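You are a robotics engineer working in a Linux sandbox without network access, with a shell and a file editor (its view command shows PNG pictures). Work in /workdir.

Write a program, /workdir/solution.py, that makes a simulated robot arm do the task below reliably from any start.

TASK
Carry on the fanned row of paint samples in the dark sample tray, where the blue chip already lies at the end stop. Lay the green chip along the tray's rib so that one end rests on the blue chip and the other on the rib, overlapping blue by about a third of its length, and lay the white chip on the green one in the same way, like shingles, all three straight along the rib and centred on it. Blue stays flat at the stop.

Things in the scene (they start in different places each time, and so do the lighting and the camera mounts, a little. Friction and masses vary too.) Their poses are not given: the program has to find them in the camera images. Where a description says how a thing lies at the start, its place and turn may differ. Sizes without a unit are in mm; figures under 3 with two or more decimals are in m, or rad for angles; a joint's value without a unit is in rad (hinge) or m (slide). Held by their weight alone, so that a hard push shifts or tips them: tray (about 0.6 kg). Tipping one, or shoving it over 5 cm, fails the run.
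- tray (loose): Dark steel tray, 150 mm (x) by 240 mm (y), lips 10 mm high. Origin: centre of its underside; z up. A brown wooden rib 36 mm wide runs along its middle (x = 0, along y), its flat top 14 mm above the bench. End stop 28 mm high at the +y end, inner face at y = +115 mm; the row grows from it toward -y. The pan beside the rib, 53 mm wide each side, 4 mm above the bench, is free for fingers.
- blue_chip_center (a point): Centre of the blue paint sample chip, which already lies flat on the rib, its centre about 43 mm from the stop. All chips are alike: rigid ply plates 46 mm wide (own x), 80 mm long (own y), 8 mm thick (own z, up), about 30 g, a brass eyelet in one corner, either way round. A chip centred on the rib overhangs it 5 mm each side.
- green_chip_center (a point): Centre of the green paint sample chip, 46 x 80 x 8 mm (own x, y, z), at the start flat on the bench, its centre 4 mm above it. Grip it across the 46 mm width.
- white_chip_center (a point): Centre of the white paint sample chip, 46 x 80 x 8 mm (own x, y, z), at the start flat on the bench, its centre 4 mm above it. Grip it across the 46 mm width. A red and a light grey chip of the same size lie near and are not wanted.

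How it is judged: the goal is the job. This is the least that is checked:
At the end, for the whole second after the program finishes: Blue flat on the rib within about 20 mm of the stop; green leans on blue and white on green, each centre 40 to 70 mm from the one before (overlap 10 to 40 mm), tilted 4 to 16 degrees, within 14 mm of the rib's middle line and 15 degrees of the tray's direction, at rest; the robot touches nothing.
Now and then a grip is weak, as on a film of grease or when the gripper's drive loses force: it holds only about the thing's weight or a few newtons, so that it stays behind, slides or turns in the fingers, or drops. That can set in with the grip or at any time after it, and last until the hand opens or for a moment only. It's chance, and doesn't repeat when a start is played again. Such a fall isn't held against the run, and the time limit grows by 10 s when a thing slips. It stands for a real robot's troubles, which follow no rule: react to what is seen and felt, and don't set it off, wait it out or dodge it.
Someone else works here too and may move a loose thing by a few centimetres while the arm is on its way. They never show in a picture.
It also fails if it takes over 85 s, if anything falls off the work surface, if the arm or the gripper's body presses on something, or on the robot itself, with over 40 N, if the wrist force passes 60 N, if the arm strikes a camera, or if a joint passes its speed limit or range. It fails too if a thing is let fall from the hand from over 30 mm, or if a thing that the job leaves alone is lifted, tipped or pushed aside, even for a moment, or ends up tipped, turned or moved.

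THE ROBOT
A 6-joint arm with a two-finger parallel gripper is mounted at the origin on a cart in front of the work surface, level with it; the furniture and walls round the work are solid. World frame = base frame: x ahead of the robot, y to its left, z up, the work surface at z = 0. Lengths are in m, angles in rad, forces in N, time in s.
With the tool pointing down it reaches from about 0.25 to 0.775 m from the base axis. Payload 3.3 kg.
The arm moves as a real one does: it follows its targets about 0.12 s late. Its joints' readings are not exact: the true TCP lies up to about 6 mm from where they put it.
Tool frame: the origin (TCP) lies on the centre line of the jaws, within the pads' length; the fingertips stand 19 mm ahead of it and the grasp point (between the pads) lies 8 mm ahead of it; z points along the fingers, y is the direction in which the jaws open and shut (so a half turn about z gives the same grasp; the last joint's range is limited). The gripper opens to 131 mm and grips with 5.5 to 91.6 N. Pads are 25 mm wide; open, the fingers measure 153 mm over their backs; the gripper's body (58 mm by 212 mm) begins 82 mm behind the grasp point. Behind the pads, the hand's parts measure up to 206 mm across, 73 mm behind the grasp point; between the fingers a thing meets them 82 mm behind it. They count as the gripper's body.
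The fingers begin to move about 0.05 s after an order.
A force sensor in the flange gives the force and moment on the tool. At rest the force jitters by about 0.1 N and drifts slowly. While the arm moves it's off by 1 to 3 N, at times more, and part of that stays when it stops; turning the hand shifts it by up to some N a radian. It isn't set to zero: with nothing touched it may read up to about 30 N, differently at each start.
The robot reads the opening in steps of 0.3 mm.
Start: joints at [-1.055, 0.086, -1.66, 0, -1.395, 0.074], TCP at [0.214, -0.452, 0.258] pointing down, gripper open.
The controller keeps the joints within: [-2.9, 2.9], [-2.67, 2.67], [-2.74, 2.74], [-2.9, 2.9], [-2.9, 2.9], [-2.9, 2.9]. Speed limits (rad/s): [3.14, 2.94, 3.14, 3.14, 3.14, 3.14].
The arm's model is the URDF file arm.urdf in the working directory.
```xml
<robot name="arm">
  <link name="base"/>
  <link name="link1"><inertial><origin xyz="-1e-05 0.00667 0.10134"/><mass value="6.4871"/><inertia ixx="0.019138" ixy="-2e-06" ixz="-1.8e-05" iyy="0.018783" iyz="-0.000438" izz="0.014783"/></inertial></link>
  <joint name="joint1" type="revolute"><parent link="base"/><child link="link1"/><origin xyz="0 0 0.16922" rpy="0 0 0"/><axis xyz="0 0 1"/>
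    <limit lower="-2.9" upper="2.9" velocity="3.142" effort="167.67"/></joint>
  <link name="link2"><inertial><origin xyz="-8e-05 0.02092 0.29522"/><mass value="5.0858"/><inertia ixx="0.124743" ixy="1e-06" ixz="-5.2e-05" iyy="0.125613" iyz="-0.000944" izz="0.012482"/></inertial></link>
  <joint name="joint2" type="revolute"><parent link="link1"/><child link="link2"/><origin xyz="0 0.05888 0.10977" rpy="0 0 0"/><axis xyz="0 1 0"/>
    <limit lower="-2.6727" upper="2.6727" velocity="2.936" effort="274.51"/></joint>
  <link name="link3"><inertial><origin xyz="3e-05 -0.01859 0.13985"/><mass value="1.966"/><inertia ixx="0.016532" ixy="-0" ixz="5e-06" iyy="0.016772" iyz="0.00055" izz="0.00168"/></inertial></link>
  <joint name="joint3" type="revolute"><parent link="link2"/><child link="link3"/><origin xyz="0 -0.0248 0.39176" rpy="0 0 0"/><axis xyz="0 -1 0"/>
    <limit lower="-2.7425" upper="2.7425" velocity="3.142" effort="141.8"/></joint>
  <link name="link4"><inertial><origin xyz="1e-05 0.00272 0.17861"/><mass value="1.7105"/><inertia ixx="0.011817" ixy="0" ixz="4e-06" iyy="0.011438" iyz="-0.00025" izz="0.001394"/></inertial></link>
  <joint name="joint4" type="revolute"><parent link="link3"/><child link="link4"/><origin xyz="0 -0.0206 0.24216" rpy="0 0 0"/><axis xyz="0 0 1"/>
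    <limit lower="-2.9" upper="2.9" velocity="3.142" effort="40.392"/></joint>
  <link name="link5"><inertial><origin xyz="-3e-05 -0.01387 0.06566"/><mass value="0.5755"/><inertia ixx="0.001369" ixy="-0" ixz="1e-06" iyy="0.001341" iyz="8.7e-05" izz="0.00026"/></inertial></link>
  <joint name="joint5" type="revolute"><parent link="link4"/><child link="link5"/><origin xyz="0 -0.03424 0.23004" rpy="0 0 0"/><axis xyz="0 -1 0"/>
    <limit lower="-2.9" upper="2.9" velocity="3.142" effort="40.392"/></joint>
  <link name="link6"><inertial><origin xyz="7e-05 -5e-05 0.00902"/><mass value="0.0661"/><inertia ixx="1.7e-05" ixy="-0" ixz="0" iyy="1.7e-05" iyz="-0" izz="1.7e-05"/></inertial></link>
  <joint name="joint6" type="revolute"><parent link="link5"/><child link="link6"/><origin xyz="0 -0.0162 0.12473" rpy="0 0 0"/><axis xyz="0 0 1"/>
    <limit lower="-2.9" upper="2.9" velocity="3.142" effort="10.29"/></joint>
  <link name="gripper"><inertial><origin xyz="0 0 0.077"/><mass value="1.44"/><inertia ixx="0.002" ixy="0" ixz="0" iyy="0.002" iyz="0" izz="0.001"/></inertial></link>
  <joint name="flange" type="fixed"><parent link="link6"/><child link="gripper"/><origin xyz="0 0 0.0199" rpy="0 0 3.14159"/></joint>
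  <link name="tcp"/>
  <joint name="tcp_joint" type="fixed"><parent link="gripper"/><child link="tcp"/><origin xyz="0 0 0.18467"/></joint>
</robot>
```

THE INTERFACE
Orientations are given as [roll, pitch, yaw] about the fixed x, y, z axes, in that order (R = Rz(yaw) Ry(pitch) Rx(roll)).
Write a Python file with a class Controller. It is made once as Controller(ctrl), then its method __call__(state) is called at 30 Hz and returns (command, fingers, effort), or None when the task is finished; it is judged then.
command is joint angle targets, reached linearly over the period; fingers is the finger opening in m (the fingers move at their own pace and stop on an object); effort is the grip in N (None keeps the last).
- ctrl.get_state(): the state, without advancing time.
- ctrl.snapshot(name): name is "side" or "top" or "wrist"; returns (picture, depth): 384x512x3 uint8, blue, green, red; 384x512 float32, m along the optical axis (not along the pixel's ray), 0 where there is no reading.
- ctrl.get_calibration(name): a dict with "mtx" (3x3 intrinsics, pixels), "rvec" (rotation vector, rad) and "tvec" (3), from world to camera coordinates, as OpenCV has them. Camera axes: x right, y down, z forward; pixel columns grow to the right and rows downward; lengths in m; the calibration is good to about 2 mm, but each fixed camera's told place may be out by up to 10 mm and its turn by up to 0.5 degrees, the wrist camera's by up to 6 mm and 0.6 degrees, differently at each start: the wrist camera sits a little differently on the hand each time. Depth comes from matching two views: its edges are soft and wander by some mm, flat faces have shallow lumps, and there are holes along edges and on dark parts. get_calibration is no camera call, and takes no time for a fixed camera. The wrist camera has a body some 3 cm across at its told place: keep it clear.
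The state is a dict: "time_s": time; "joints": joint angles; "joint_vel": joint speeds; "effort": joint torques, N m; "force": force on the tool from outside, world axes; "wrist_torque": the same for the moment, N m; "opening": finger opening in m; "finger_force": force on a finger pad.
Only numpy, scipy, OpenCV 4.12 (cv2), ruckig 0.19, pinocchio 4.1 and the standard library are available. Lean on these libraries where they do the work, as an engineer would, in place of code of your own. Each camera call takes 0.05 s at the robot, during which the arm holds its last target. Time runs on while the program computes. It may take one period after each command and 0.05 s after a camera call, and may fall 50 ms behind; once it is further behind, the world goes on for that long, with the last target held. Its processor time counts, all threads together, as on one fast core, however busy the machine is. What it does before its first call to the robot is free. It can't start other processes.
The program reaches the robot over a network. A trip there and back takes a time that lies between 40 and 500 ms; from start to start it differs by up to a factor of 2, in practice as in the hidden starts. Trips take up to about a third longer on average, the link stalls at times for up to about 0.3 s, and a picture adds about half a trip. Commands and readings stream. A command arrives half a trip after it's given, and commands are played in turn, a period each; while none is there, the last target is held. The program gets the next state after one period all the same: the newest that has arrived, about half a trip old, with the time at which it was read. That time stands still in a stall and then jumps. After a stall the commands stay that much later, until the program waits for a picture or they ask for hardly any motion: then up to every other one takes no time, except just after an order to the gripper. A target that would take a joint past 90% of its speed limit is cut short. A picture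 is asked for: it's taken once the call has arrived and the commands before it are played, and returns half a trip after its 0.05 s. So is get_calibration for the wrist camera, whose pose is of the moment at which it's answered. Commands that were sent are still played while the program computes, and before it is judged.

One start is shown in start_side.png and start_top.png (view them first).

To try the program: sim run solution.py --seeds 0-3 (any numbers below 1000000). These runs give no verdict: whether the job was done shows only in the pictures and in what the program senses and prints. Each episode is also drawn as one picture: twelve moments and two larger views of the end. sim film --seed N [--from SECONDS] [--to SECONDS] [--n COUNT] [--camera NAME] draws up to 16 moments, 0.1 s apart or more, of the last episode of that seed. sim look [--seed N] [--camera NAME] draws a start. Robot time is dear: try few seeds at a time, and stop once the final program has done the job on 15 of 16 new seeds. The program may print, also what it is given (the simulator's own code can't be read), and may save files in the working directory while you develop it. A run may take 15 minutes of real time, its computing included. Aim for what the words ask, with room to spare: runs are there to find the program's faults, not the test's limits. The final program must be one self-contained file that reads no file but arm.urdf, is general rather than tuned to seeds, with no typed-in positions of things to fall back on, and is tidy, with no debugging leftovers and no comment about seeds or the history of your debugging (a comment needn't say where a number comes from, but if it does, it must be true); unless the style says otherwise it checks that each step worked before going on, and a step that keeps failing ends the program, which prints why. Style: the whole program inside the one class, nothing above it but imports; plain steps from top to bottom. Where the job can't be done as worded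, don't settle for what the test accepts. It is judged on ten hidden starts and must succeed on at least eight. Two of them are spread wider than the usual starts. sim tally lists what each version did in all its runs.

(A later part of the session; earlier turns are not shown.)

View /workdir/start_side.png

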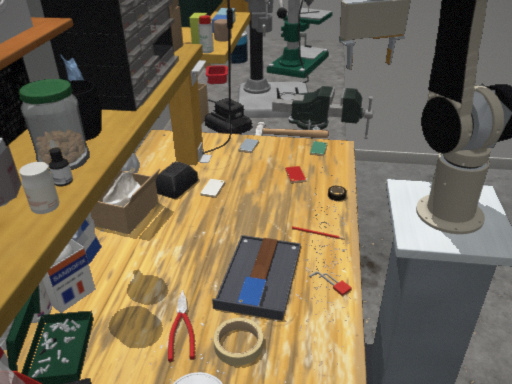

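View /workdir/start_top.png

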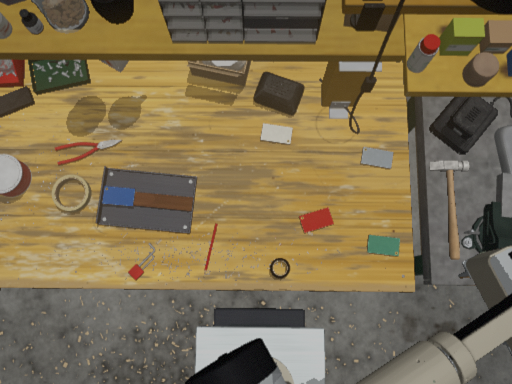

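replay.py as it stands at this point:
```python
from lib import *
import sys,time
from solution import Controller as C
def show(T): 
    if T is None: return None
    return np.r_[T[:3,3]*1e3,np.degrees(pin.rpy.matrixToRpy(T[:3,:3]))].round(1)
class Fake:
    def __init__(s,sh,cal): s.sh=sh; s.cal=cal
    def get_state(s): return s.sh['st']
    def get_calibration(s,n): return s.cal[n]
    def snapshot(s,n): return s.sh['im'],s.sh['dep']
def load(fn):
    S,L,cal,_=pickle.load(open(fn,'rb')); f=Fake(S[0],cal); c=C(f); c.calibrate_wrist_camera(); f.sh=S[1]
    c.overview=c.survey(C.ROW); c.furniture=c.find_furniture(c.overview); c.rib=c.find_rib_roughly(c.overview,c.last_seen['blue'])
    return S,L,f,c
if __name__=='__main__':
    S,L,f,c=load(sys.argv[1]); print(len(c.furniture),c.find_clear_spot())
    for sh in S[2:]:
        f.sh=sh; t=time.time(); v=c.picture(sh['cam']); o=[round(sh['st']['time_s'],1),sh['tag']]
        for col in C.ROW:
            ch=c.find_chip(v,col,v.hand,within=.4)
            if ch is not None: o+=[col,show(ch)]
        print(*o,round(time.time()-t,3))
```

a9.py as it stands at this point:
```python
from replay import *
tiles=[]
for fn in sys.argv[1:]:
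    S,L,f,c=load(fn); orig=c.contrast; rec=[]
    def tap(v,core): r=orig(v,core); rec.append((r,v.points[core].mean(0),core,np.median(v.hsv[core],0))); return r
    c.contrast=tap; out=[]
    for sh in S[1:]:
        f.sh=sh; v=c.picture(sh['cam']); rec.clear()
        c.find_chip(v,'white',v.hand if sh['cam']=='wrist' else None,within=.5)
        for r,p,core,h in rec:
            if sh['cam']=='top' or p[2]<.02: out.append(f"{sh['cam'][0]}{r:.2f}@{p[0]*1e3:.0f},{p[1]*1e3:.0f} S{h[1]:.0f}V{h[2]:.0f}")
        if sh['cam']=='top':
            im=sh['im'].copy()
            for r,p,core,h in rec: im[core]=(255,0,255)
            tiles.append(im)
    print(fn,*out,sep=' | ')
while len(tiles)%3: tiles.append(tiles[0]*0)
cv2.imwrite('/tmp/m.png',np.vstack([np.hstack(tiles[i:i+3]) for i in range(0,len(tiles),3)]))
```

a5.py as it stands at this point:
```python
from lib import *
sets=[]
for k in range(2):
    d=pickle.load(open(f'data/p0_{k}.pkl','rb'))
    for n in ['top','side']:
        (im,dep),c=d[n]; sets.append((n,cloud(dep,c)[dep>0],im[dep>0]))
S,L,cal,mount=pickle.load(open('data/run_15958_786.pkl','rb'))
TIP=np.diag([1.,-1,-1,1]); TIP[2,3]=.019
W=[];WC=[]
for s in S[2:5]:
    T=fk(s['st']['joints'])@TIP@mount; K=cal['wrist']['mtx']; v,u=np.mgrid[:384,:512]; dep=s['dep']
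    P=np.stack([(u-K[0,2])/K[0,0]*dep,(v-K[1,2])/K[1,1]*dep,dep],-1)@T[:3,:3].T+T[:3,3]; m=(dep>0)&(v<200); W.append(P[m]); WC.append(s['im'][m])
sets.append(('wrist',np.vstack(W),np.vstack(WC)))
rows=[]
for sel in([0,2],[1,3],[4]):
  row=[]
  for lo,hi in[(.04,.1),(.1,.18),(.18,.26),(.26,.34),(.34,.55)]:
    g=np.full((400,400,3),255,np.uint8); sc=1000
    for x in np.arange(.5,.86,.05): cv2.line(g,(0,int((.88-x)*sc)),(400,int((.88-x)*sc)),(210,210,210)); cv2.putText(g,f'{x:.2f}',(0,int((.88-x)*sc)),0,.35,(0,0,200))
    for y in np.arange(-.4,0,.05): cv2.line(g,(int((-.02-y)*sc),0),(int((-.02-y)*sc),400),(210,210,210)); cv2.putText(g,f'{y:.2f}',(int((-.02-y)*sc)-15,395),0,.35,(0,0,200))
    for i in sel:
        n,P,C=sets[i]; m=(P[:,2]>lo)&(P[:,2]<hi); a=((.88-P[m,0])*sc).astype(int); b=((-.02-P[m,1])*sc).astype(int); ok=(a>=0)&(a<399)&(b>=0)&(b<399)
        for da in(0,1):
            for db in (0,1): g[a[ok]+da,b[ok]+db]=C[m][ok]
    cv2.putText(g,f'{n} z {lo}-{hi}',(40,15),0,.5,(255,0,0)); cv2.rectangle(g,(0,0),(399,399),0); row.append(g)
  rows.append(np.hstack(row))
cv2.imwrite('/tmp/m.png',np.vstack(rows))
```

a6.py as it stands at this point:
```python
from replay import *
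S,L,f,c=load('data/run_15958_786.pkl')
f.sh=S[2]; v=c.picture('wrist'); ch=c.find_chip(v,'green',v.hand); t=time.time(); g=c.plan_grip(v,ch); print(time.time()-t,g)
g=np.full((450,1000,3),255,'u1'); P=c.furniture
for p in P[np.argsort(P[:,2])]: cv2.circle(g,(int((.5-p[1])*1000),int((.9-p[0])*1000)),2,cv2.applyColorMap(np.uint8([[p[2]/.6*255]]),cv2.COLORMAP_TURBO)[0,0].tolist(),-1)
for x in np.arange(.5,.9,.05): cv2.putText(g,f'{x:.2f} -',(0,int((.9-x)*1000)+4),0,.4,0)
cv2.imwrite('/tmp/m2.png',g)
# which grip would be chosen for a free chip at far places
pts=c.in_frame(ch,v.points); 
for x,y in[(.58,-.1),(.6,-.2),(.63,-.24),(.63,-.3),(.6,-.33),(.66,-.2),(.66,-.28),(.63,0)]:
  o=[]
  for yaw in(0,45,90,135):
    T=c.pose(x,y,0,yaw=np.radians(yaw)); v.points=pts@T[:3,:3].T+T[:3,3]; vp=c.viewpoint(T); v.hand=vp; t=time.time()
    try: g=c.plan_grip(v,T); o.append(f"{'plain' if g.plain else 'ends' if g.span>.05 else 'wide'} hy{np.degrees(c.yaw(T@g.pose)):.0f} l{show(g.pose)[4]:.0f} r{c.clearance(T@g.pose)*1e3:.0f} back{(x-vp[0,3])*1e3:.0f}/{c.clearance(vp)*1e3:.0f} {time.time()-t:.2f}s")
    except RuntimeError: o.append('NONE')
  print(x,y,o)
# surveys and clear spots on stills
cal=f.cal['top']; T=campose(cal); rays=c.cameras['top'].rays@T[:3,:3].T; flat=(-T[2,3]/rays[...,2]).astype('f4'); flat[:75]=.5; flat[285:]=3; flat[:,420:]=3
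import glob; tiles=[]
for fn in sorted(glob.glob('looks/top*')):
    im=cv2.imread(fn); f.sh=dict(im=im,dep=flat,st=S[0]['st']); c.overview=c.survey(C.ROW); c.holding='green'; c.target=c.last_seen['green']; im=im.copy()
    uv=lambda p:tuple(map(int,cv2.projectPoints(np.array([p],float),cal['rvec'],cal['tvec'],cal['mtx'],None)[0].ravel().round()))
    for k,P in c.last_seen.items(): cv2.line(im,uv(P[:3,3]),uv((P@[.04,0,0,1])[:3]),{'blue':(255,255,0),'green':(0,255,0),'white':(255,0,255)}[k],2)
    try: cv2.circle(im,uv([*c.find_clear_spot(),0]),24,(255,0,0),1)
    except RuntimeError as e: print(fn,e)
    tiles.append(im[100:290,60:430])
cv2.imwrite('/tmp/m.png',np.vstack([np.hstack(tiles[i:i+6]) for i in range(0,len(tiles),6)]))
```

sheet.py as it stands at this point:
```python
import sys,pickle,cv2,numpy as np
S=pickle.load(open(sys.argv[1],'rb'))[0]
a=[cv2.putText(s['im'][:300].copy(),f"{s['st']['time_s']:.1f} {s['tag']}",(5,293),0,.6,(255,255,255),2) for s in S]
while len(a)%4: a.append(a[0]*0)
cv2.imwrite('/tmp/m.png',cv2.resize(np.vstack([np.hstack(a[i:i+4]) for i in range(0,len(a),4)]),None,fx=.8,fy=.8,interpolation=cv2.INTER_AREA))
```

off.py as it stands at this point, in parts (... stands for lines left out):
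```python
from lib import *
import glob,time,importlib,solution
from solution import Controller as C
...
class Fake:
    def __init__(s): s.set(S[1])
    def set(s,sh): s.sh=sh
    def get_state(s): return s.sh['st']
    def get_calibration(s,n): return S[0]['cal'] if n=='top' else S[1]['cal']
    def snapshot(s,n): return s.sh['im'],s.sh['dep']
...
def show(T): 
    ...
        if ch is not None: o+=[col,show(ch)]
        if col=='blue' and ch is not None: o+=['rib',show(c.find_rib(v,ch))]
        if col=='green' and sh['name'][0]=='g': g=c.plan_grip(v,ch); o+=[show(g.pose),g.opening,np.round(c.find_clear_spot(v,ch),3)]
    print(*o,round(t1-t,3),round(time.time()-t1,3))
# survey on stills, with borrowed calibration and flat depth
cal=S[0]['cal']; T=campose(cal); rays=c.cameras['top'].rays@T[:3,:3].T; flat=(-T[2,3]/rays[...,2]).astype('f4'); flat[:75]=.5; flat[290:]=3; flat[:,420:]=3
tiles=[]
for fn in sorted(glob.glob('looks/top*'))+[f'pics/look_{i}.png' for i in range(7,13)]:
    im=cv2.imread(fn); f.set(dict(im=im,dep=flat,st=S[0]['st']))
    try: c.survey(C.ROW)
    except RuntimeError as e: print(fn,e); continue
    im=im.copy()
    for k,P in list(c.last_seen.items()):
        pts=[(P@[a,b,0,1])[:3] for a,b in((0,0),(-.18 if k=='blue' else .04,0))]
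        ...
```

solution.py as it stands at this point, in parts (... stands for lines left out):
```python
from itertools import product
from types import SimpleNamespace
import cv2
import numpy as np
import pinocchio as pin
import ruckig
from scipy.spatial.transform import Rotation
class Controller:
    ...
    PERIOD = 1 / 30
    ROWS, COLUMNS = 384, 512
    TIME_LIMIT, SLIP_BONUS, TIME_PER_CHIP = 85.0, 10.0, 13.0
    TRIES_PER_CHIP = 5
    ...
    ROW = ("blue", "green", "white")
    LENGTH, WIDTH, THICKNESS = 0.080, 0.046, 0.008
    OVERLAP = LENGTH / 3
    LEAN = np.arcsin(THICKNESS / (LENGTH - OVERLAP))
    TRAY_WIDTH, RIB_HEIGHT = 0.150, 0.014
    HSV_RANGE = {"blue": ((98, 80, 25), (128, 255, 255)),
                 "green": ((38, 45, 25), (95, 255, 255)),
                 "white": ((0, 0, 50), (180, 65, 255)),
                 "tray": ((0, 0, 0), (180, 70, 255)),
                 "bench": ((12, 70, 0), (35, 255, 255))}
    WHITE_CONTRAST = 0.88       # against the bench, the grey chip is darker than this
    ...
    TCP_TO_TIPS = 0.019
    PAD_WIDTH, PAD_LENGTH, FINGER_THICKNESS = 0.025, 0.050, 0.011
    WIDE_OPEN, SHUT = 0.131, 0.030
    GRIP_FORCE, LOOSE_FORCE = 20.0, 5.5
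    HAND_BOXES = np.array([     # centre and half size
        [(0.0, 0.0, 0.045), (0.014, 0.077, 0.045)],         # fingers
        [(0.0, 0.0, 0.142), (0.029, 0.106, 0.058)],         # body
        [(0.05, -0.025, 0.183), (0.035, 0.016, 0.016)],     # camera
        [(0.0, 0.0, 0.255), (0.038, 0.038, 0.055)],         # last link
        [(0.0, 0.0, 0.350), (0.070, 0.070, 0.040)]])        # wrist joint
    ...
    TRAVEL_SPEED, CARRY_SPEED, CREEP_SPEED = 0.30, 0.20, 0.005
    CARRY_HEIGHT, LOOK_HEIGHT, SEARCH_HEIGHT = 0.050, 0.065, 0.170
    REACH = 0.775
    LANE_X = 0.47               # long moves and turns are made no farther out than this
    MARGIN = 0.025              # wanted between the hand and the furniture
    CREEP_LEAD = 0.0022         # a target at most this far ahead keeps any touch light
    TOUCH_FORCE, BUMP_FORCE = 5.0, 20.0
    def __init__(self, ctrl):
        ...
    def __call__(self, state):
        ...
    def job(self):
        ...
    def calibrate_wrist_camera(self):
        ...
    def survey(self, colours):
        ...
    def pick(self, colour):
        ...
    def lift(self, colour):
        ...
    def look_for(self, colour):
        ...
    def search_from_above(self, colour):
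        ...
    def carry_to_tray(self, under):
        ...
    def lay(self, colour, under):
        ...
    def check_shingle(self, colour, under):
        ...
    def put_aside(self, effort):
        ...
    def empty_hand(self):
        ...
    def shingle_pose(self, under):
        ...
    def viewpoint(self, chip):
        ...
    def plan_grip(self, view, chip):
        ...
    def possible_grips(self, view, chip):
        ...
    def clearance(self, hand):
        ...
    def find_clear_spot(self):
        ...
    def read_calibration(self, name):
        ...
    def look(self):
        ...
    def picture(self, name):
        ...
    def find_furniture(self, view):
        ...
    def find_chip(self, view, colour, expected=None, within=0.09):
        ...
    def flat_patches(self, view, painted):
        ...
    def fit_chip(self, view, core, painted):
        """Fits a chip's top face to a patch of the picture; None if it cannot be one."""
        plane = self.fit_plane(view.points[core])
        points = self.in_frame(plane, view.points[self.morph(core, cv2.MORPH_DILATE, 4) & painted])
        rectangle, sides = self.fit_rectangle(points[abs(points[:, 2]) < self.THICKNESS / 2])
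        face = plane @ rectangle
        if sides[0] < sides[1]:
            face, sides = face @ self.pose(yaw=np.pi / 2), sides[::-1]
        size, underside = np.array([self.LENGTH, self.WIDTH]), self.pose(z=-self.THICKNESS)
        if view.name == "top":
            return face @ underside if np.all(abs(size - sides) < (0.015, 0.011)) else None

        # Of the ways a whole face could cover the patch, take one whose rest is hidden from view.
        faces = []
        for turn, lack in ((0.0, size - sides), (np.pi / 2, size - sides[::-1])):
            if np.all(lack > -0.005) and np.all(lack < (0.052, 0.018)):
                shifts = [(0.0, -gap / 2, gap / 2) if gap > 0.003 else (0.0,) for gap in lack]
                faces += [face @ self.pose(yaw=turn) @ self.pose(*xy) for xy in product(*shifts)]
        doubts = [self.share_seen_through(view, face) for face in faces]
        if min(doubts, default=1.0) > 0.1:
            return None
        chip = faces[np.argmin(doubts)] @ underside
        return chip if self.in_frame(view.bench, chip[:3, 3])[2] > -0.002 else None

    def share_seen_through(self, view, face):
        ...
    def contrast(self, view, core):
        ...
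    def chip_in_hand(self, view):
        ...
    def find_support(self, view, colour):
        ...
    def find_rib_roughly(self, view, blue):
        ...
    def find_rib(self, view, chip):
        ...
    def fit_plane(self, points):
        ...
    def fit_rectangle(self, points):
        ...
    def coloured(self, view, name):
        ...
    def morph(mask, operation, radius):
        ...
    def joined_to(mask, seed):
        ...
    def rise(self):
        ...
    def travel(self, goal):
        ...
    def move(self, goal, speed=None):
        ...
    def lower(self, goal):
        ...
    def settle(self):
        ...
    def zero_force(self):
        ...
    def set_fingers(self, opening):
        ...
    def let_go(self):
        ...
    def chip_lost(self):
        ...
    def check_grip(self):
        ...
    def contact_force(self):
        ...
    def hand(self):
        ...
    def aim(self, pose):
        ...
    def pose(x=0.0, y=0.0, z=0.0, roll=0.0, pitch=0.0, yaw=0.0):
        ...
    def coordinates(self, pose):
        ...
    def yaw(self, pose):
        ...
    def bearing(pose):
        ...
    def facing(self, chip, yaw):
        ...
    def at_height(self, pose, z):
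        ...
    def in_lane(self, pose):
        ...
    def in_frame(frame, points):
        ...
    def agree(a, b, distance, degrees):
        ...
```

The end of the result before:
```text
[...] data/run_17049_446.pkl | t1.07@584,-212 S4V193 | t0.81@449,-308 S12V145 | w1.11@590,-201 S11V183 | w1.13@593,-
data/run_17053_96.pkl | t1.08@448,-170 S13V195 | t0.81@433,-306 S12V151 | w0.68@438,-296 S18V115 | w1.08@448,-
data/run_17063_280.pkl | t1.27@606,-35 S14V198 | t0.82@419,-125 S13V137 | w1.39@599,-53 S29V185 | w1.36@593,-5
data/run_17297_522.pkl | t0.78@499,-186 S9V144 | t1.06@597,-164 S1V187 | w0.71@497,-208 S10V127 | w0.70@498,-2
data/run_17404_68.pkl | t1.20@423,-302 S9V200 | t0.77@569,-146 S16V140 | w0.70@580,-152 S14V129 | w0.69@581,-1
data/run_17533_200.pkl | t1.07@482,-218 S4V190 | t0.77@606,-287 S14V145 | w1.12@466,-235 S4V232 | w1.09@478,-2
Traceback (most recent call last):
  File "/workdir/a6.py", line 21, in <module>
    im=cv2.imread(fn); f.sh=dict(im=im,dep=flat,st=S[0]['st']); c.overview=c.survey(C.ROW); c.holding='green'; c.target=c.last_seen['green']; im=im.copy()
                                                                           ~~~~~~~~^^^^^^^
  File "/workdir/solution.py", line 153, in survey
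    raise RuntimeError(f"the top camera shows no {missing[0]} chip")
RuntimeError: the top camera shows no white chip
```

```bash
cd /workdir; cat > a12.py <<'E'
from replay import *
import glob
exec(open('a11.py').read().split('rng=')[0])
tiles=[]
def tile(c,f,v,ctr):
    p=c.coloured(v,'white')&v.scene; im=f.sh['im'].copy(); m=im.copy(); m[p]=(255,0,255); m[~v.scene]=(255,255,0)
    d=np.linalg.norm(v.points[...,:2]-ctr,axis=-1); i,j=np.unravel_index(d.argmin(),d.shape)
    for core in c.flat_patches(v,p):
        m[core]=(0,255,0)
        if d[core].mean()<.06: print(len(tiles),c.fit_chip(v,core,p) is not None,round(c.contrast(v,core),2))
    tiles.append(cv2.resize(np.vstack([im[i-35:i+35,j-35:j+35],m[i-35:i+35,j-35:j+35]]),None,fx=4,fy=4,interpolation=0))
S,L,f,c=load('data/run_15958_786.pkl')
for x,y,a in((636.2,-244.6,37.7),(631.2,-215.5,113.4),(623.6,-216.7,108.9)):
    T=c.pose(x/1e3,y/1e3,.0025,yaw=np.radians(a)); v=paint(c,f,S[1],T,(200,205,205)); tile(c,f,v,T[:2,3])
cal=f.cal['top']; T=campose(cal); rays=c.cameras['top'].rays@T[:3,:3].T; flat=(-T[2,3]/rays[...,2]).astype('f4'); flat[:75]=.5; flat[285:]=3; flat[:,420:]=3
for fn in sorted(glob.glob('looks/top*')):
    f.sh=dict(im=cv2.imread(fn),dep=flat,st=S[0]['st']); v=c.picture('top')
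    C.HSV_RANGE['white']=((0,0,50),(180,50,255)); a=c.find_chip(v,'white')
    C.HSV_RANGE['white']=((0,0,50),(180,65,255)); b=c.find_chip(v,'white')
    if b is None or np.linalg.norm(a[:3,3]-b[:3,3])>.005: print(fn); tile(c,f,v,a[:2,3])
cv2.imwrite('/tmp/m.png',np.hstack(tiles))
E
python3 a12.py
```

View /tmp/m.png

```text
0 False 1.3
1 False 1.29
2 False 1.3
looks/top_14.png
3 False 1.09
looks/top_27.png
4 False 1.11
looks/top_42.png
5 True 1.05
```

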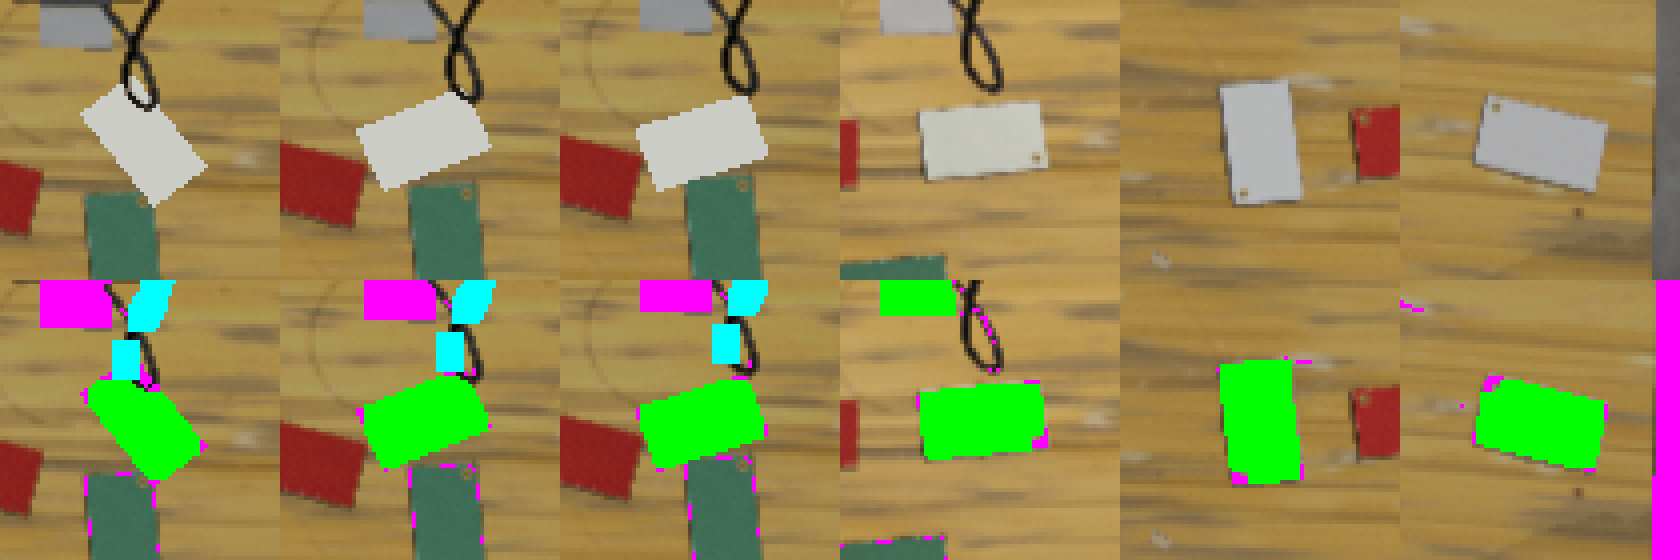

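```bash
cd /workdir; python3 - <<'E'
s=open('/workdir/solution.py').read()
def rep(a,b):
    global s
    assert s.count(a)==1,a
    s=s.replace(a,b)
rep("""        points = self.in_frame(plane, view.points[self.morph(core, cv2.MORPH_DILATE, 4) & painted])
""","""        blurred_rim = 4 if view.name == "wrist" else 0
        patch = self.morph(core, cv2.MORPH_DILATE, blurred_rim) & painted
        points = self.in_frame(plane, view.points[patch])
""")
rep("abs(size - sides) < (0.015, 0.011)","abs(size - sides) < (0.018, 0.012)")
open('/workdir/solution.py','w').write(s)
E
python3 a11.py; python3 a9.py data/run_*.pkl | grep -o ' t[0-9.]*@[^ ]*' | xargs
cat > a13.py <<'E'
from replay import *
import glob
S,L,f,c=load('data/run_15958_786.pkl')
cal=f.cal['top']; T=campose(cal); rays=c.cameras['top'].rays@T[:3,:3].T; flat=(-T[2,3]/rays[...,2]).astype('f4'); flat[:75]=.5; flat[285:]=3; flat[:,420:]=3
bad=0;n=0
for fn in sorted(glob.glob('looks/top*'))+[f'pics/look_{i}.png' for i in range(7,13)]:
    im0=cv2.imread(fn); ref=None
    for gain in((1,1,1),(.92,1,1.05),(1.07,1,.94),(.7,.7,.7),(1.25,1.25,1.25)):
        f.sh=dict(im=np.clip(im0*np.array(gain),0,255).astype('u1'),dep=flat,st=S[0]['st']); n+=1
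        try: v=c.survey(C.ROW); rib=c.find_rib_roughly(v,c.last_seen['blue'])
        except RuntimeError as e: print(fn,gain,e); bad+=1; continue
        r=np.array([c.last_seen[k][:2,3] for k in C.ROW]); ref=r if ref is None else ref
        w=c.last_seen['white']; val=np.median(v.hsv[np.linalg.norm(v.points-w[:3,3],axis=-1)<.02][:,2])
        if abs(r-ref).max()>.008 or abs(np.degrees(c.yaw(rib))-90)>25: print(fn,gain,abs(r-ref).max(),np.degrees(c.yaw(rib))); bad+=1
print(n,bad)
E
python3 a13.py; python3 a6.py | tail -1
```

View /tmp/m.png

```text
top green 60 0 [[0.8, 1.1, 6.2], [0.2, 0.7, 2.5]] []
top white 60 8 [[0.8, 1.5, 4.6], [0.2, 0.8, 4.3]] [('16758', 643.4, -216.3, 120.8, True), ('16758', 639.6, -204.9, 4.1, True), ('16987', 614.1, -251.2, 16.8, True), ('16987', 632.8, -231.5, 6.1, True), ('16987', 625.0, -225.2, 28.1, True), ('16987', 623.5, -278.4, 14.7, True)]
wrist green 40 0 [[0.0, 0.1, 0.1], [0.0, 0.0, 0.1]] []
wrist white 40 0 [[0.0, 0.1, 0.2], [0.0, 0.0, 0.1]] []
t1.05@327,-326 t0.82@445,-170 t0.83@416,-161 t1.02@528,-225 t1.07@422,-140 t0.77@473,-296 t1.07@584,-212 t0.81@449,-308 t1.08@448,-170 t0.81@433,-306 t1.27@606,-35 t0.82@419,-125 t0.78@499,-186 t1.06@597,-164 t1.20@423,-302 t0.77@569,-146 t1.07@482,-218 t0.77@606,-287
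270 0
0.63 0 ['plain hy0 l-0 r25 back25/25 0.03s', 'wide hy45 l-8 r25 back18/25 0.07s', 'ends hy0 l-8 r25 back40/25 0.06s', 'ends hy45 l-8 r25 back40/25 0.08s']
```

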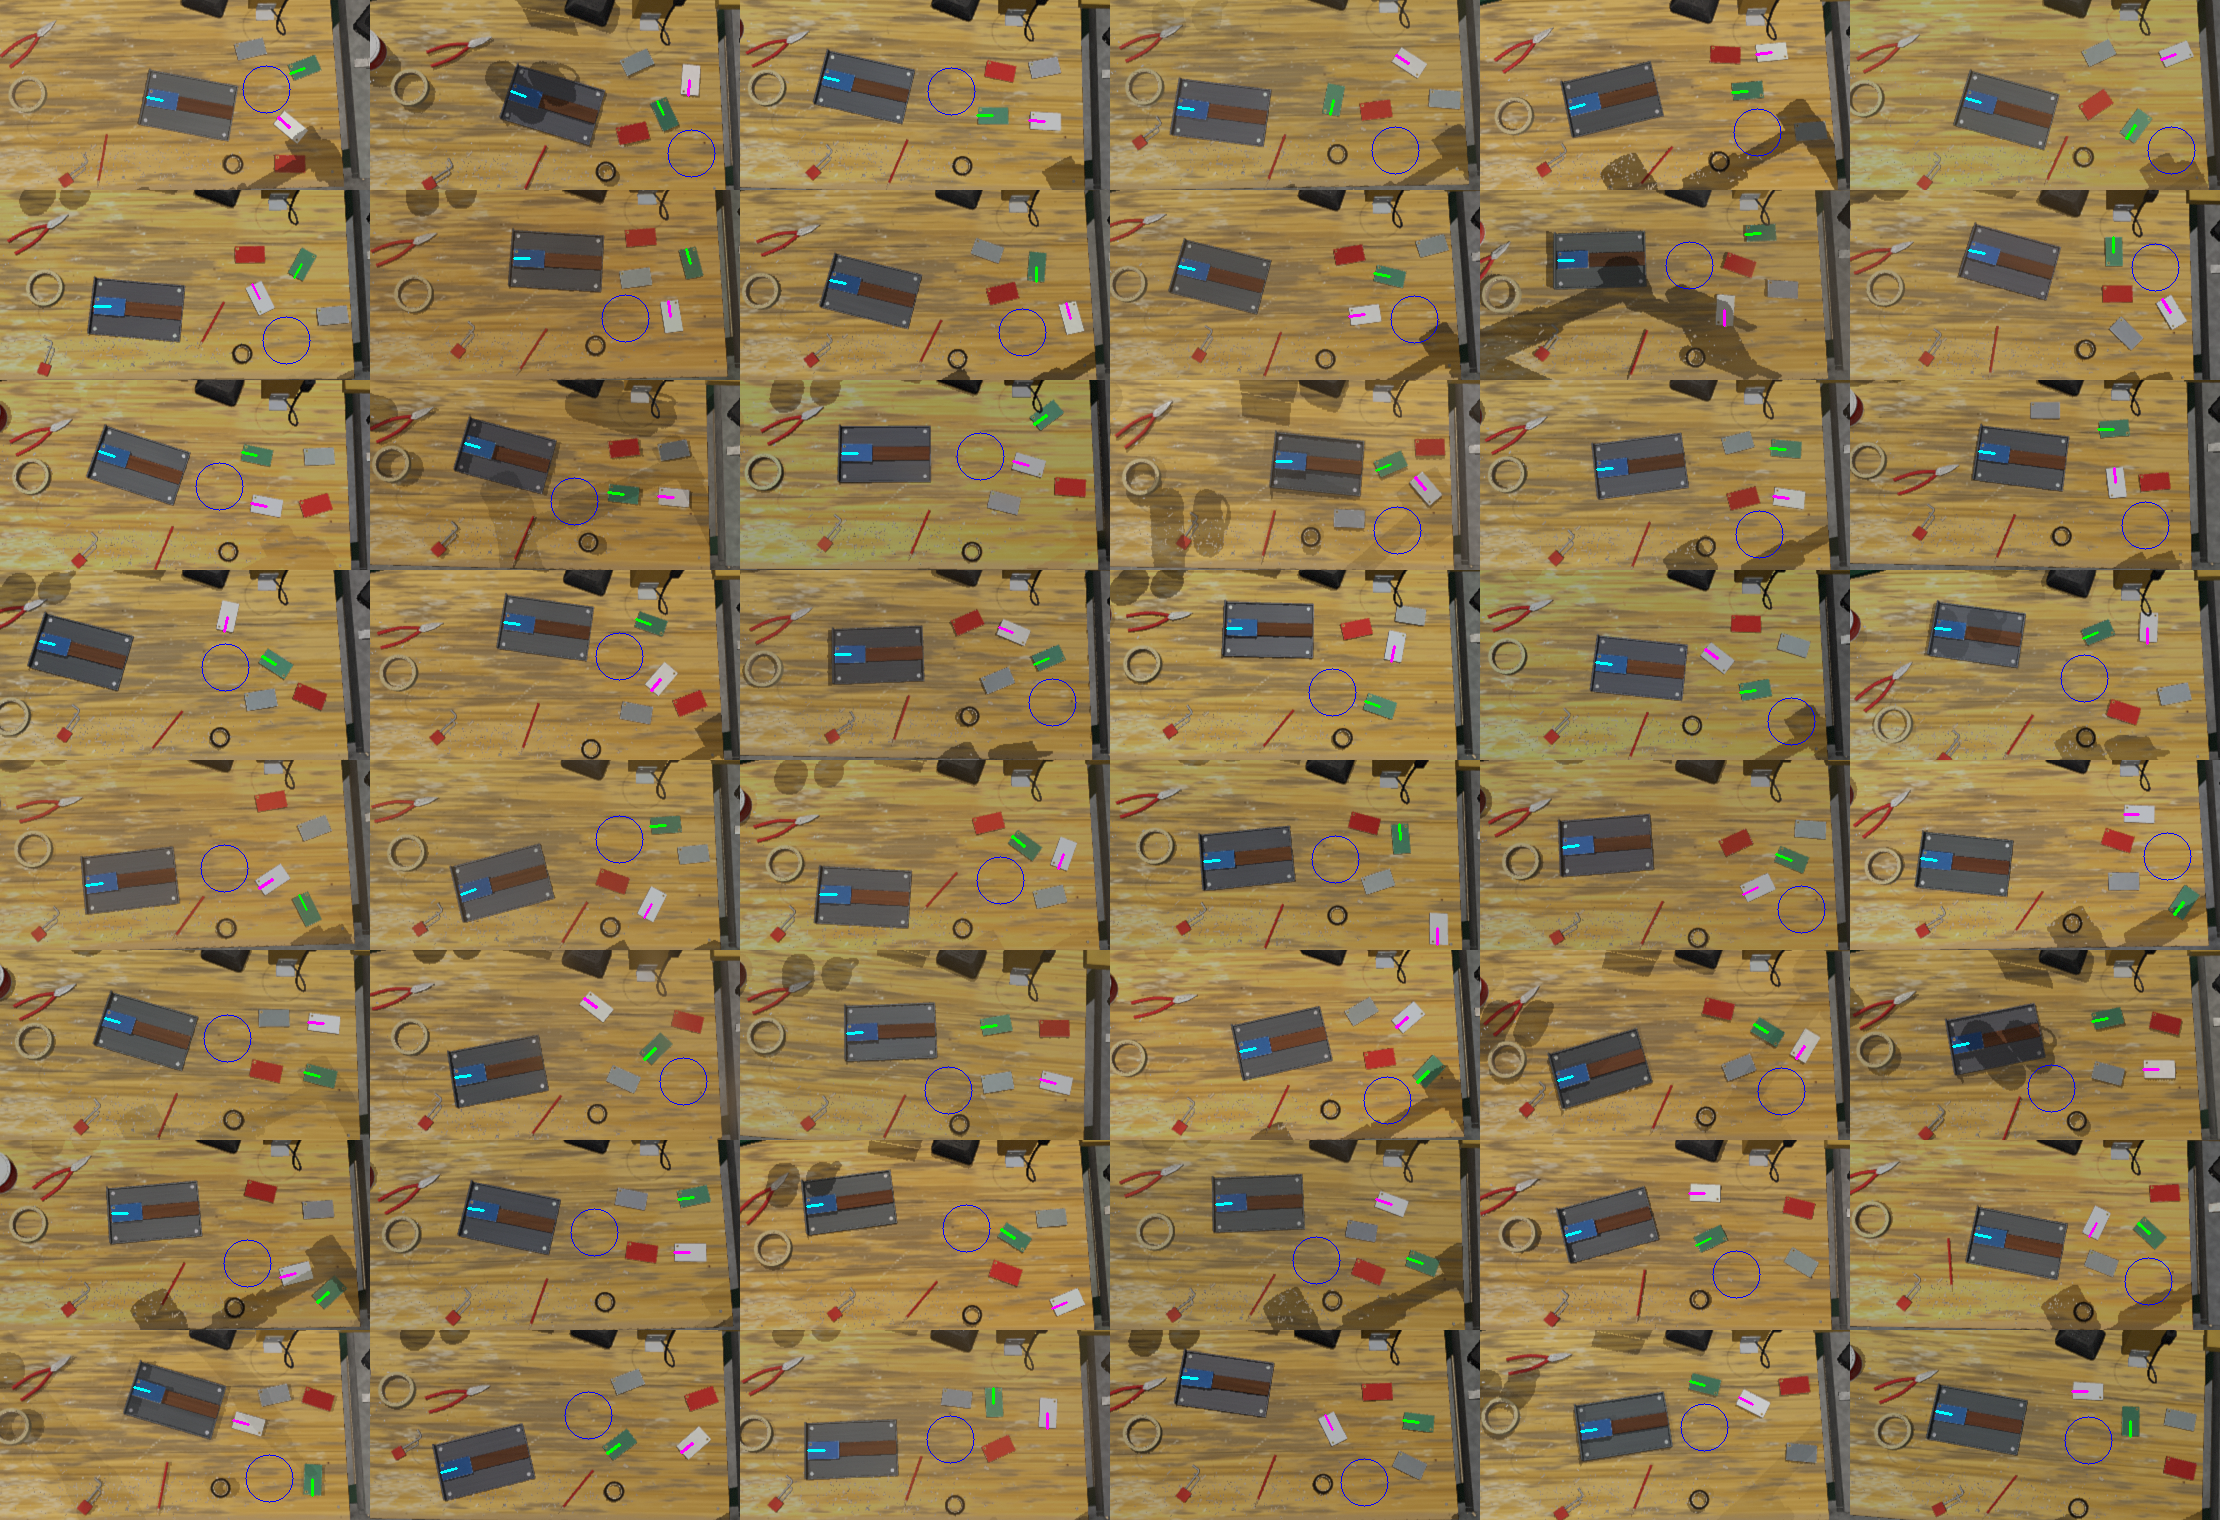

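```bash
cd /workdir; md5sum solution.py; sim run solution.py --seeds 300-303
```

```text
f9993e88929de282064c3ed9789d0e2d  solution.py
seed 300: ran (38.51 s, 0.08 s of it while the program computed)
  peaks (forces smoothed over 0.04 s; joint_speed as a share of its limit): {'wrist_N': 2.32, 'joint_speed': 0.48}; upsets: ['green_chip was moved 15 mm at 1.7 s']
  printed:
    The green chip overlaps blue by 26 mm, tilted 8.8 deg, off the rib's line by -0.2 mm and 0.2 deg.
    The white chip overlaps green by 25 mm, tilted 8.6 deg, off the rib's line by 0.1 mm and -0.6 deg.
    The row is laid.
seed 301: ran (41.73 s, 0.09 s of it while the program computed)
  peaks (forces smoothed over 0.04 s; joint_speed as a share of its limit): {'wrist_N': 2.22, 'joint_speed': 0.43}; upsets: ['green_chip was moved 23 mm at 2.7 s']
  printed:
    The green chip overlaps blue by 26 mm, tilted 8.7 deg, off the rib's line by -0.7 mm and 1.0 deg.
    The white chip overlaps green by 25 mm, tilted 8.6 deg, off the rib's line by 0.2 mm and -0.1 deg.
    The row is laid.
seed 302: ran (45.59 s, 0.08 s of it while the program computed)
  peaks (forces smoothed over 0.04 s; joint_speed as a share of its limit): {'wrist_N': 2.99, 'joint_speed': 0.45}; upsets: ['green_chip was moved 35 mm at 1.8 s']
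  printed:
    The green chip overlaps blue by 27 mm, tilted 8.7 deg, off the rib's line by 0.5 mm and -0.3 deg.
    The white chip overlaps green by 26 mm, tilted 8.6 deg, off the rib's line by 0.2 mm and -0.2 deg.
    The row is laid.
seed 303: ran (49.35 s, 0.28 s of it while the program computed)
  peaks (forces smoothed over 0.04 s; joint_speed as a share of its limit): {'wrist_N': 2.25, 'joint_speed': 0.5}
  printed:
    The green chip overlaps blue by 27 mm, tilted 8.8 deg, off the rib's line by 0.4 mm and 0.1 deg.
    29.6 s, white chip: it slipped out of the fingers.
    The white chip overlaps green by 25 mm, tilted 8.6 deg, off the rib's line by 0.7 mm and -0.2 deg.
    The row is laid.
seed 300 drawn, picture: /workdir/pics/film_26_300.png
seed 301 drawn, picture: /workdir/pics/film_26_301.png
seed 302 drawn, picture: /workdir/pics/film_26_302.png
seed 303 drawn, picture: /workdir/pics/film_26_303.png
4 run
```

```bash
cd /workdir; sim run solution.py --seeds 304-307
```

```text
seed 304: ran (60.69 s, 0.34 s of it while the program computed)
  peaks (forces smoothed over 0.04 s; joint_speed as a share of its limit): {'wrist_N': 2.22, 'joint_speed': 0.52}
  printed:
    8.8 s, green chip: it slipped out of the fingers.
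    The green chip overlaps blue by 27 mm, tilted 8.9 deg, off the rib's line by 0.0 mm and -0.4 deg.
    The white chip is hemmed in, so it goes to a clear spot first.
    The white chip overlaps green by 26 mm, tilted 8.6 deg, off the rib's line by 1.3 mm and -1.4 deg.
    The row is laid.
seed 305: ran (42.41 s, 0.2 s of it while the program computed)
  peaks (forces smoothed over 0.04 s; joint_speed as a share of its limit): {'wrist_N': 3.06, 'joint_speed': 0.41}; upsets: ['green_chip was moved 32 mm at 1.9 s']
  printed:
    The green chip overlaps blue by 26 mm, tilted 8.8 deg, off the rib's line by 0.0 mm and -0.2 deg.
    The white chip overlaps green by 25 mm, tilted 8.6 deg, off the rib's line by 0.2 mm and -0.9 deg.
    The row is laid.
seed 306: ran (46.51 s, 0.11 s of it while the program computed)
  peaks (forces smoothed over 0.04 s; joint_speed as a share of its limit): {'wrist_N': 2.33, 'joint_speed': 0.31}; upsets: ['green_chip was moved 31 mm at 2.5 s']
  printed:
    The green chip overlaps blue by 27 mm, tilted 8.9 deg, off the rib's line by -0.1 mm and -1.1 deg.
    29.2 s, white chip: it slipped out of the fingers.
    The white chip overlaps green by 26 mm, tilted 8.8 deg, off the rib's line by 0.2 mm and -1.3 deg.
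    The row is laid.
seed 307: ran (40.17 s, 0.27 s of it while the program computed)
  peaks (forces smoothed over 0.04 s; joint_speed as a share of its limit): {'wrist_N': 2.34, 'joint_speed': 0.41}
  printed:
    The green chip overlaps blue by 26 mm, tilted 8.7 deg, off the rib's line by 0.5 mm and 0.2 deg.
    The white chip overlaps green by 26 mm, tilted 8.6 deg, off the rib's line by -0.2 mm and 1.3 deg.
    The row is laid.
seed 304 drawn, picture: /workdir/pics/film_30_304.png
seed 305 drawn, picture: /workdir/pics/film_30_305.png
seed 306 drawn, picture: /workdir/pics/film_30_306.png
seed 307 drawn, picture: /workdir/pics/film_30_307.png
4 run
```

```bash
cd /workdir; sim run solution.py --seeds 308-311
```

```text
seed 308: ran (57.0 s, 0.22 s of it while the program computed)
  peaks (forces smoothed over 0.04 s; joint_speed as a share of its limit): {'wrist_N': 2.19, 'joint_speed': 0.63}; upsets: ['green_chip was moved 21 mm at 2.0 s']
  printed:
    The green chip overlaps blue by 27 mm, tilted 8.8 deg, off the rib's line by 0.5 mm and -0.3 deg.
    The white chip is hemmed in, so it goes to a clear spot first.
    The white chip overlaps green by 26 mm, tilted 8.7 deg, off the rib's line by 0.4 mm and -1.3 deg.
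    The row is laid.
seed 309: ran (61.51 s, 0.14 s of it while the program computed)
  peaks (forces smoothed over 0.04 s; joint_speed as a share of its limit): {'wrist_N': 2.44, 'joint_speed': 0.51}
  printed:
    The green chip is hemmed in, so it goes to a clear spot first.
    The green chip overlaps blue by 26 mm, tilted 8.7 deg, off the rib's line by 0.3 mm and -0.5 deg.
    The white chip overlaps green by 26 mm, tilted 8.6 deg, off the rib's line by 0.2 mm and -0.9 deg.
    The row is laid.
seed 310: ran (60.93 s, 0.23 s of it while the program computed)
  peaks (forces smoothed over 0.04 s; joint_speed as a share of its limit): {'wrist_N': 2.16, 'joint_speed': 0.41}
  printed:
    The green chip is hemmed in, so it goes to a clear spot first.
    The green chip overlaps blue by 27 mm, tilted 8.7 deg, off the rib's line by 0.0 mm and -1.1 deg.
    43.6 s, white chip: it slipped out of the fingers.
    The white chip overlaps green by 26 mm, tilted 8.7 deg, off the rib's line by -0.3 mm and -0.4 deg.
    The row is laid.
seed 311: ran (38.83 s, 0.32 s of it while the program computed)
  peaks (forces smoothed over 0.04 s; joint_speed as a share of its limit): {'wrist_N': 2.19, 'joint_speed': 0.42}
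  printed:
    The green chip overlaps blue by 26 mm, tilted 8.8 deg, off the rib's line by 0.7 mm and -0.7 deg.
    The white chip overlaps green by 25 mm, tilted 8.7 deg, off the rib's line by -0.0 mm and 1.1 deg.
    The row is laid.
seed 308 drawn, picture: /workdir/pics/film_34_308.png
seed 309 drawn, picture: /workdir/pics/film_34_309.png
seed 310 drawn, picture: /workdir/pics/film_34_310.png
seed 311 drawn, picture: /workdir/pics/film_34_311.png
4 run
```

```bash
cd /workdir; sim run solution.py --seeds 312-315; sim tally; md5sum solution.py; python3 - <<'E'
import cv2,glob,numpy as np
fs=[glob.glob(f'pics/film_*_{s}.png')[0] for s in range(300,316)]
t=[]
for f in fs:
    im=cv2.imread(f); a=np.hstack([im[675:1000,130:400],im[760:1085,800:1090]]); t.append(cv2.putText(a,f[-7:-4],(5,318),0,.6,(255,255,255),2))
cv2.imwrite('/tmp/m.png',np.vstack([np.hstack(t[i:i+4]) for i in range(0,16,4)]))
E
```

View /tmp/m.png

```text
seed 312: ran (35.46 s, 0.25 s of it while the program computed)
  peaks (forces smoothed over 0.04 s; joint_speed as a share of its limit): {'wrist_N': 2.23, 'joint_speed': 0.37}; upsets: ['green_chip was moved 31 mm at 1.8 s']
  printed:
    The green chip overlaps blue by 26 mm, tilted 8.8 deg, off the rib's line by 0.1 mm and -1.1 deg.
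    The white chip overlaps green by 25 mm, tilted 8.6 deg, off the rib's line by -1.2 mm and 0.0 deg.
    The row is laid.
seed 313: ran (40.26 s, 0.28 s of it while the program computed)
  peaks (forces smoothed over 0.04 s; joint_speed as a share of its limit): {'wrist_N': 2.26, 'joint_speed': 0.4}; upsets: ['green_chip was moved 16 mm at 2.0 s']
  printed:
    The green chip overlaps blue by 26 mm, tilted 8.8 deg, off the rib's line by 0.2 mm and -0.3 deg.
    The white chip overlaps green by 25 mm, tilted 8.6 deg, off the rib's line by 0.6 mm and 0.2 deg.
    The row is laid.
seed 314: ran (46.04 s, 0.16 s of it while the program computed)
  peaks (forces smoothed over 0.04 s; joint_speed as a share of its limit): {'wrist_N': 2.56, 'joint_speed': 0.48}; upsets: ['green_chip was moved 18 mm at 1.6 s']
  printed:
    The green chip overlaps blue by 26 mm, tilted 8.8 deg, off the rib's line by 0.3 mm and 0.2 deg.
    The white chip overlaps green by 26 mm, tilted 8.6 deg, off the rib's line by 0.5 mm and -0.4 deg.
    The row is laid.
seed 315: ran (58.88 s, 0.21 s of it while the program computed)
  peaks (forces smoothed over 0.04 s; joint_speed as a share of its limit): {'wrist_N': 3.05, 'joint_speed': 0.51}
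  printed:
    The green chip overlaps blue by 27 mm, tilted 8.7 deg, off the rib's line by 0.6 mm and -0.8 deg.
    The white chip is hemmed in, so it goes to a clear spot first.
    The white chip overlaps green by 25 mm, tilted 8.5 deg, off the rib's line by -0.4 mm and -0.8 deg.
    The row is laid.
seed 312 drawn, picture: /workdir/pics/film_38_312.png
seed 313 drawn, picture: /workdir/pics/film_38_313.png
seed 314 drawn, picture: /workdir/pics/film_38_314.png
seed 315 drawn, picture: /workdir/pics/film_38_315.png
4 run
version 1, probe0.py: 2 runs, on seeds 4-5; peak wrist force 0 N, highest fall 0 mm, largest shift of a thing to be left alone 0 mm
version 2, probe1.py: 1 runs, on seeds 12; peak wrist force 17 N, highest fall 0 mm, largest shift of a thing to be left alone 0 mm
version 3, dev.py: 2 runs, on seeds 20,37; peak wrist force 61 N, highest fall 0 mm, largest shift of a thing to be left alone 0 mm
version 4, dev.py: 2 runs, on seeds 4,20; peak wrist force 4 N, highest fall 2 mm, largest shift of a thing to be left alone 0 mm
version 5, dev.py: 4 runs, on seeds 20,100-102; peak wrist force 4 N, highest fall 0 mm, largest shift of a thing to be left alone 0 mm
version 6, inj1.py: 1 runs, on seeds 103; peak wrist force 2 N, highest fall 2 mm, largest shift of a thing to be left alone 0 mm
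version 7, inj2.py: 1 runs, on seeds 104; peak wrist force 2 N, highest fall 2 mm, largest shift of a thing to be left alone 0 mm
version 8, inj3.py: 1 runs, on seeds 105; peak wrist force 3 N, highest fall 5 mm, largest shift of a thing to be left alone 0 mm
version 9, solution.py: 8 runs, on seeds 200-207; peak wrist force 4 N, highest fall 1 mm, largest shift of a thing to be left alone 0 mm
version 10, solution.py as it stands: 16 runs, on seeds 300-315; peak wrist force 3 N, highest fall 2 mm, largest shift of a thing to be left alone 0 mm
f9993e88929de282064c3ed9789d0e2d  solution.py
```

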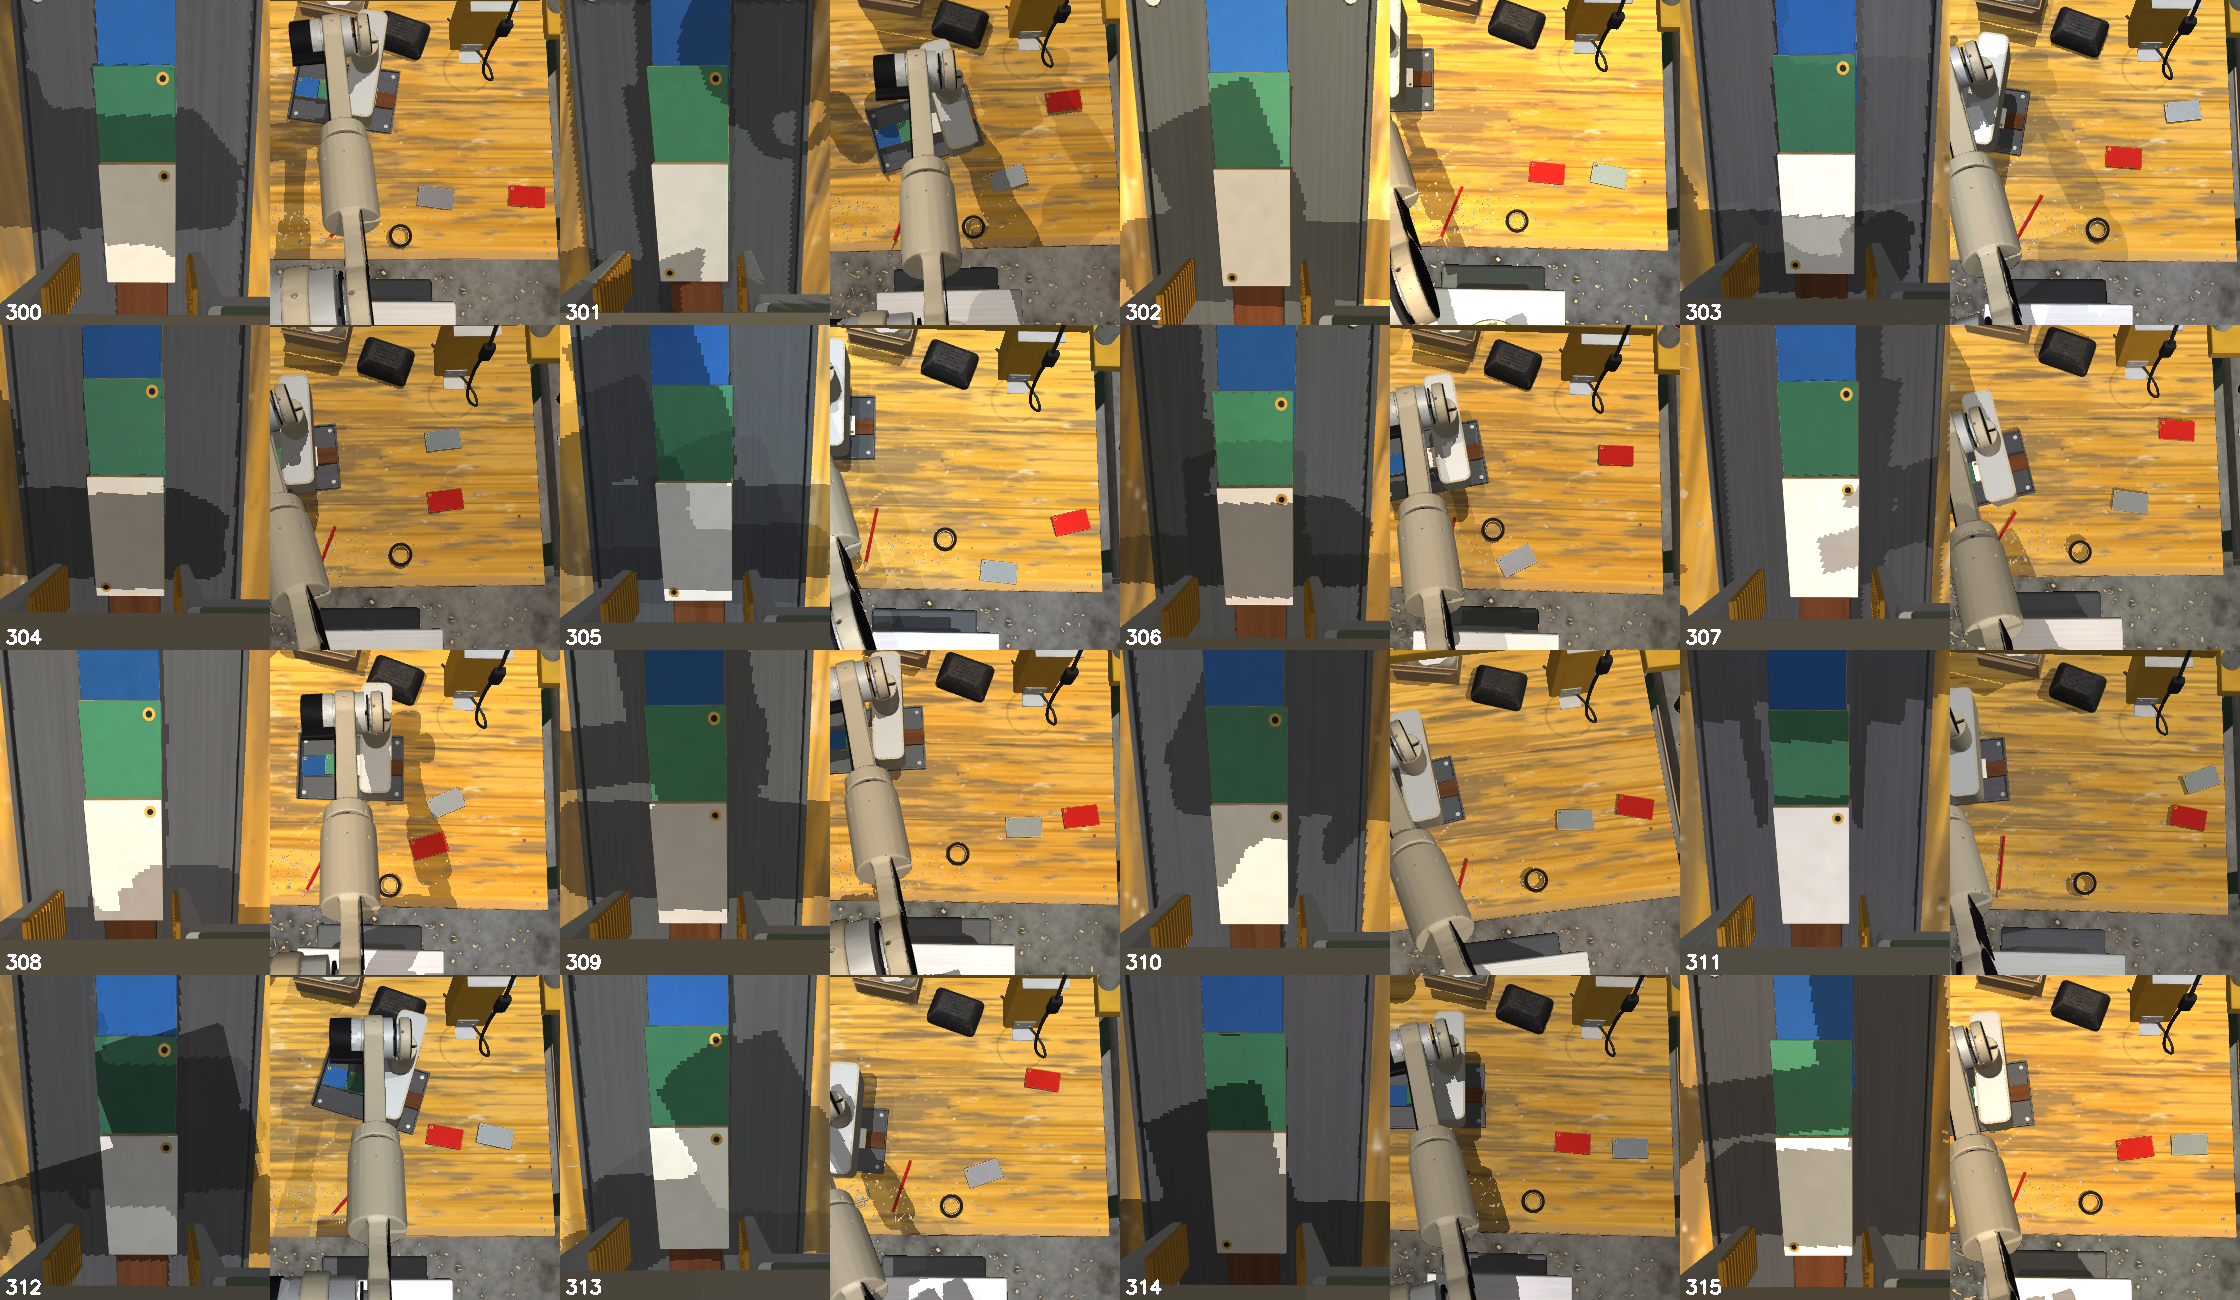

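```bash
cd /workdir; mkdir -p scratch; mv a[0-9]*.py probe*.py inj*.py inject.txt wrap.txt dev.py lib.py off.py replay.py fuzz.py sheet.py data looks scratch/; rm -rf __pycache__; ls; md5sum solution.py; grep -n -i "seed\|debug\|open(" solution.py
```

```text
arm.urdf
pics
scratch
solution.py
start_side.png
start_top.png
f9993e88929de282064c3ed9789d0e2d  solution.py
622:    def joined_to(mask, seed):
624:        return np.isin(labels, np.unique(labels[mask & seed]))
```

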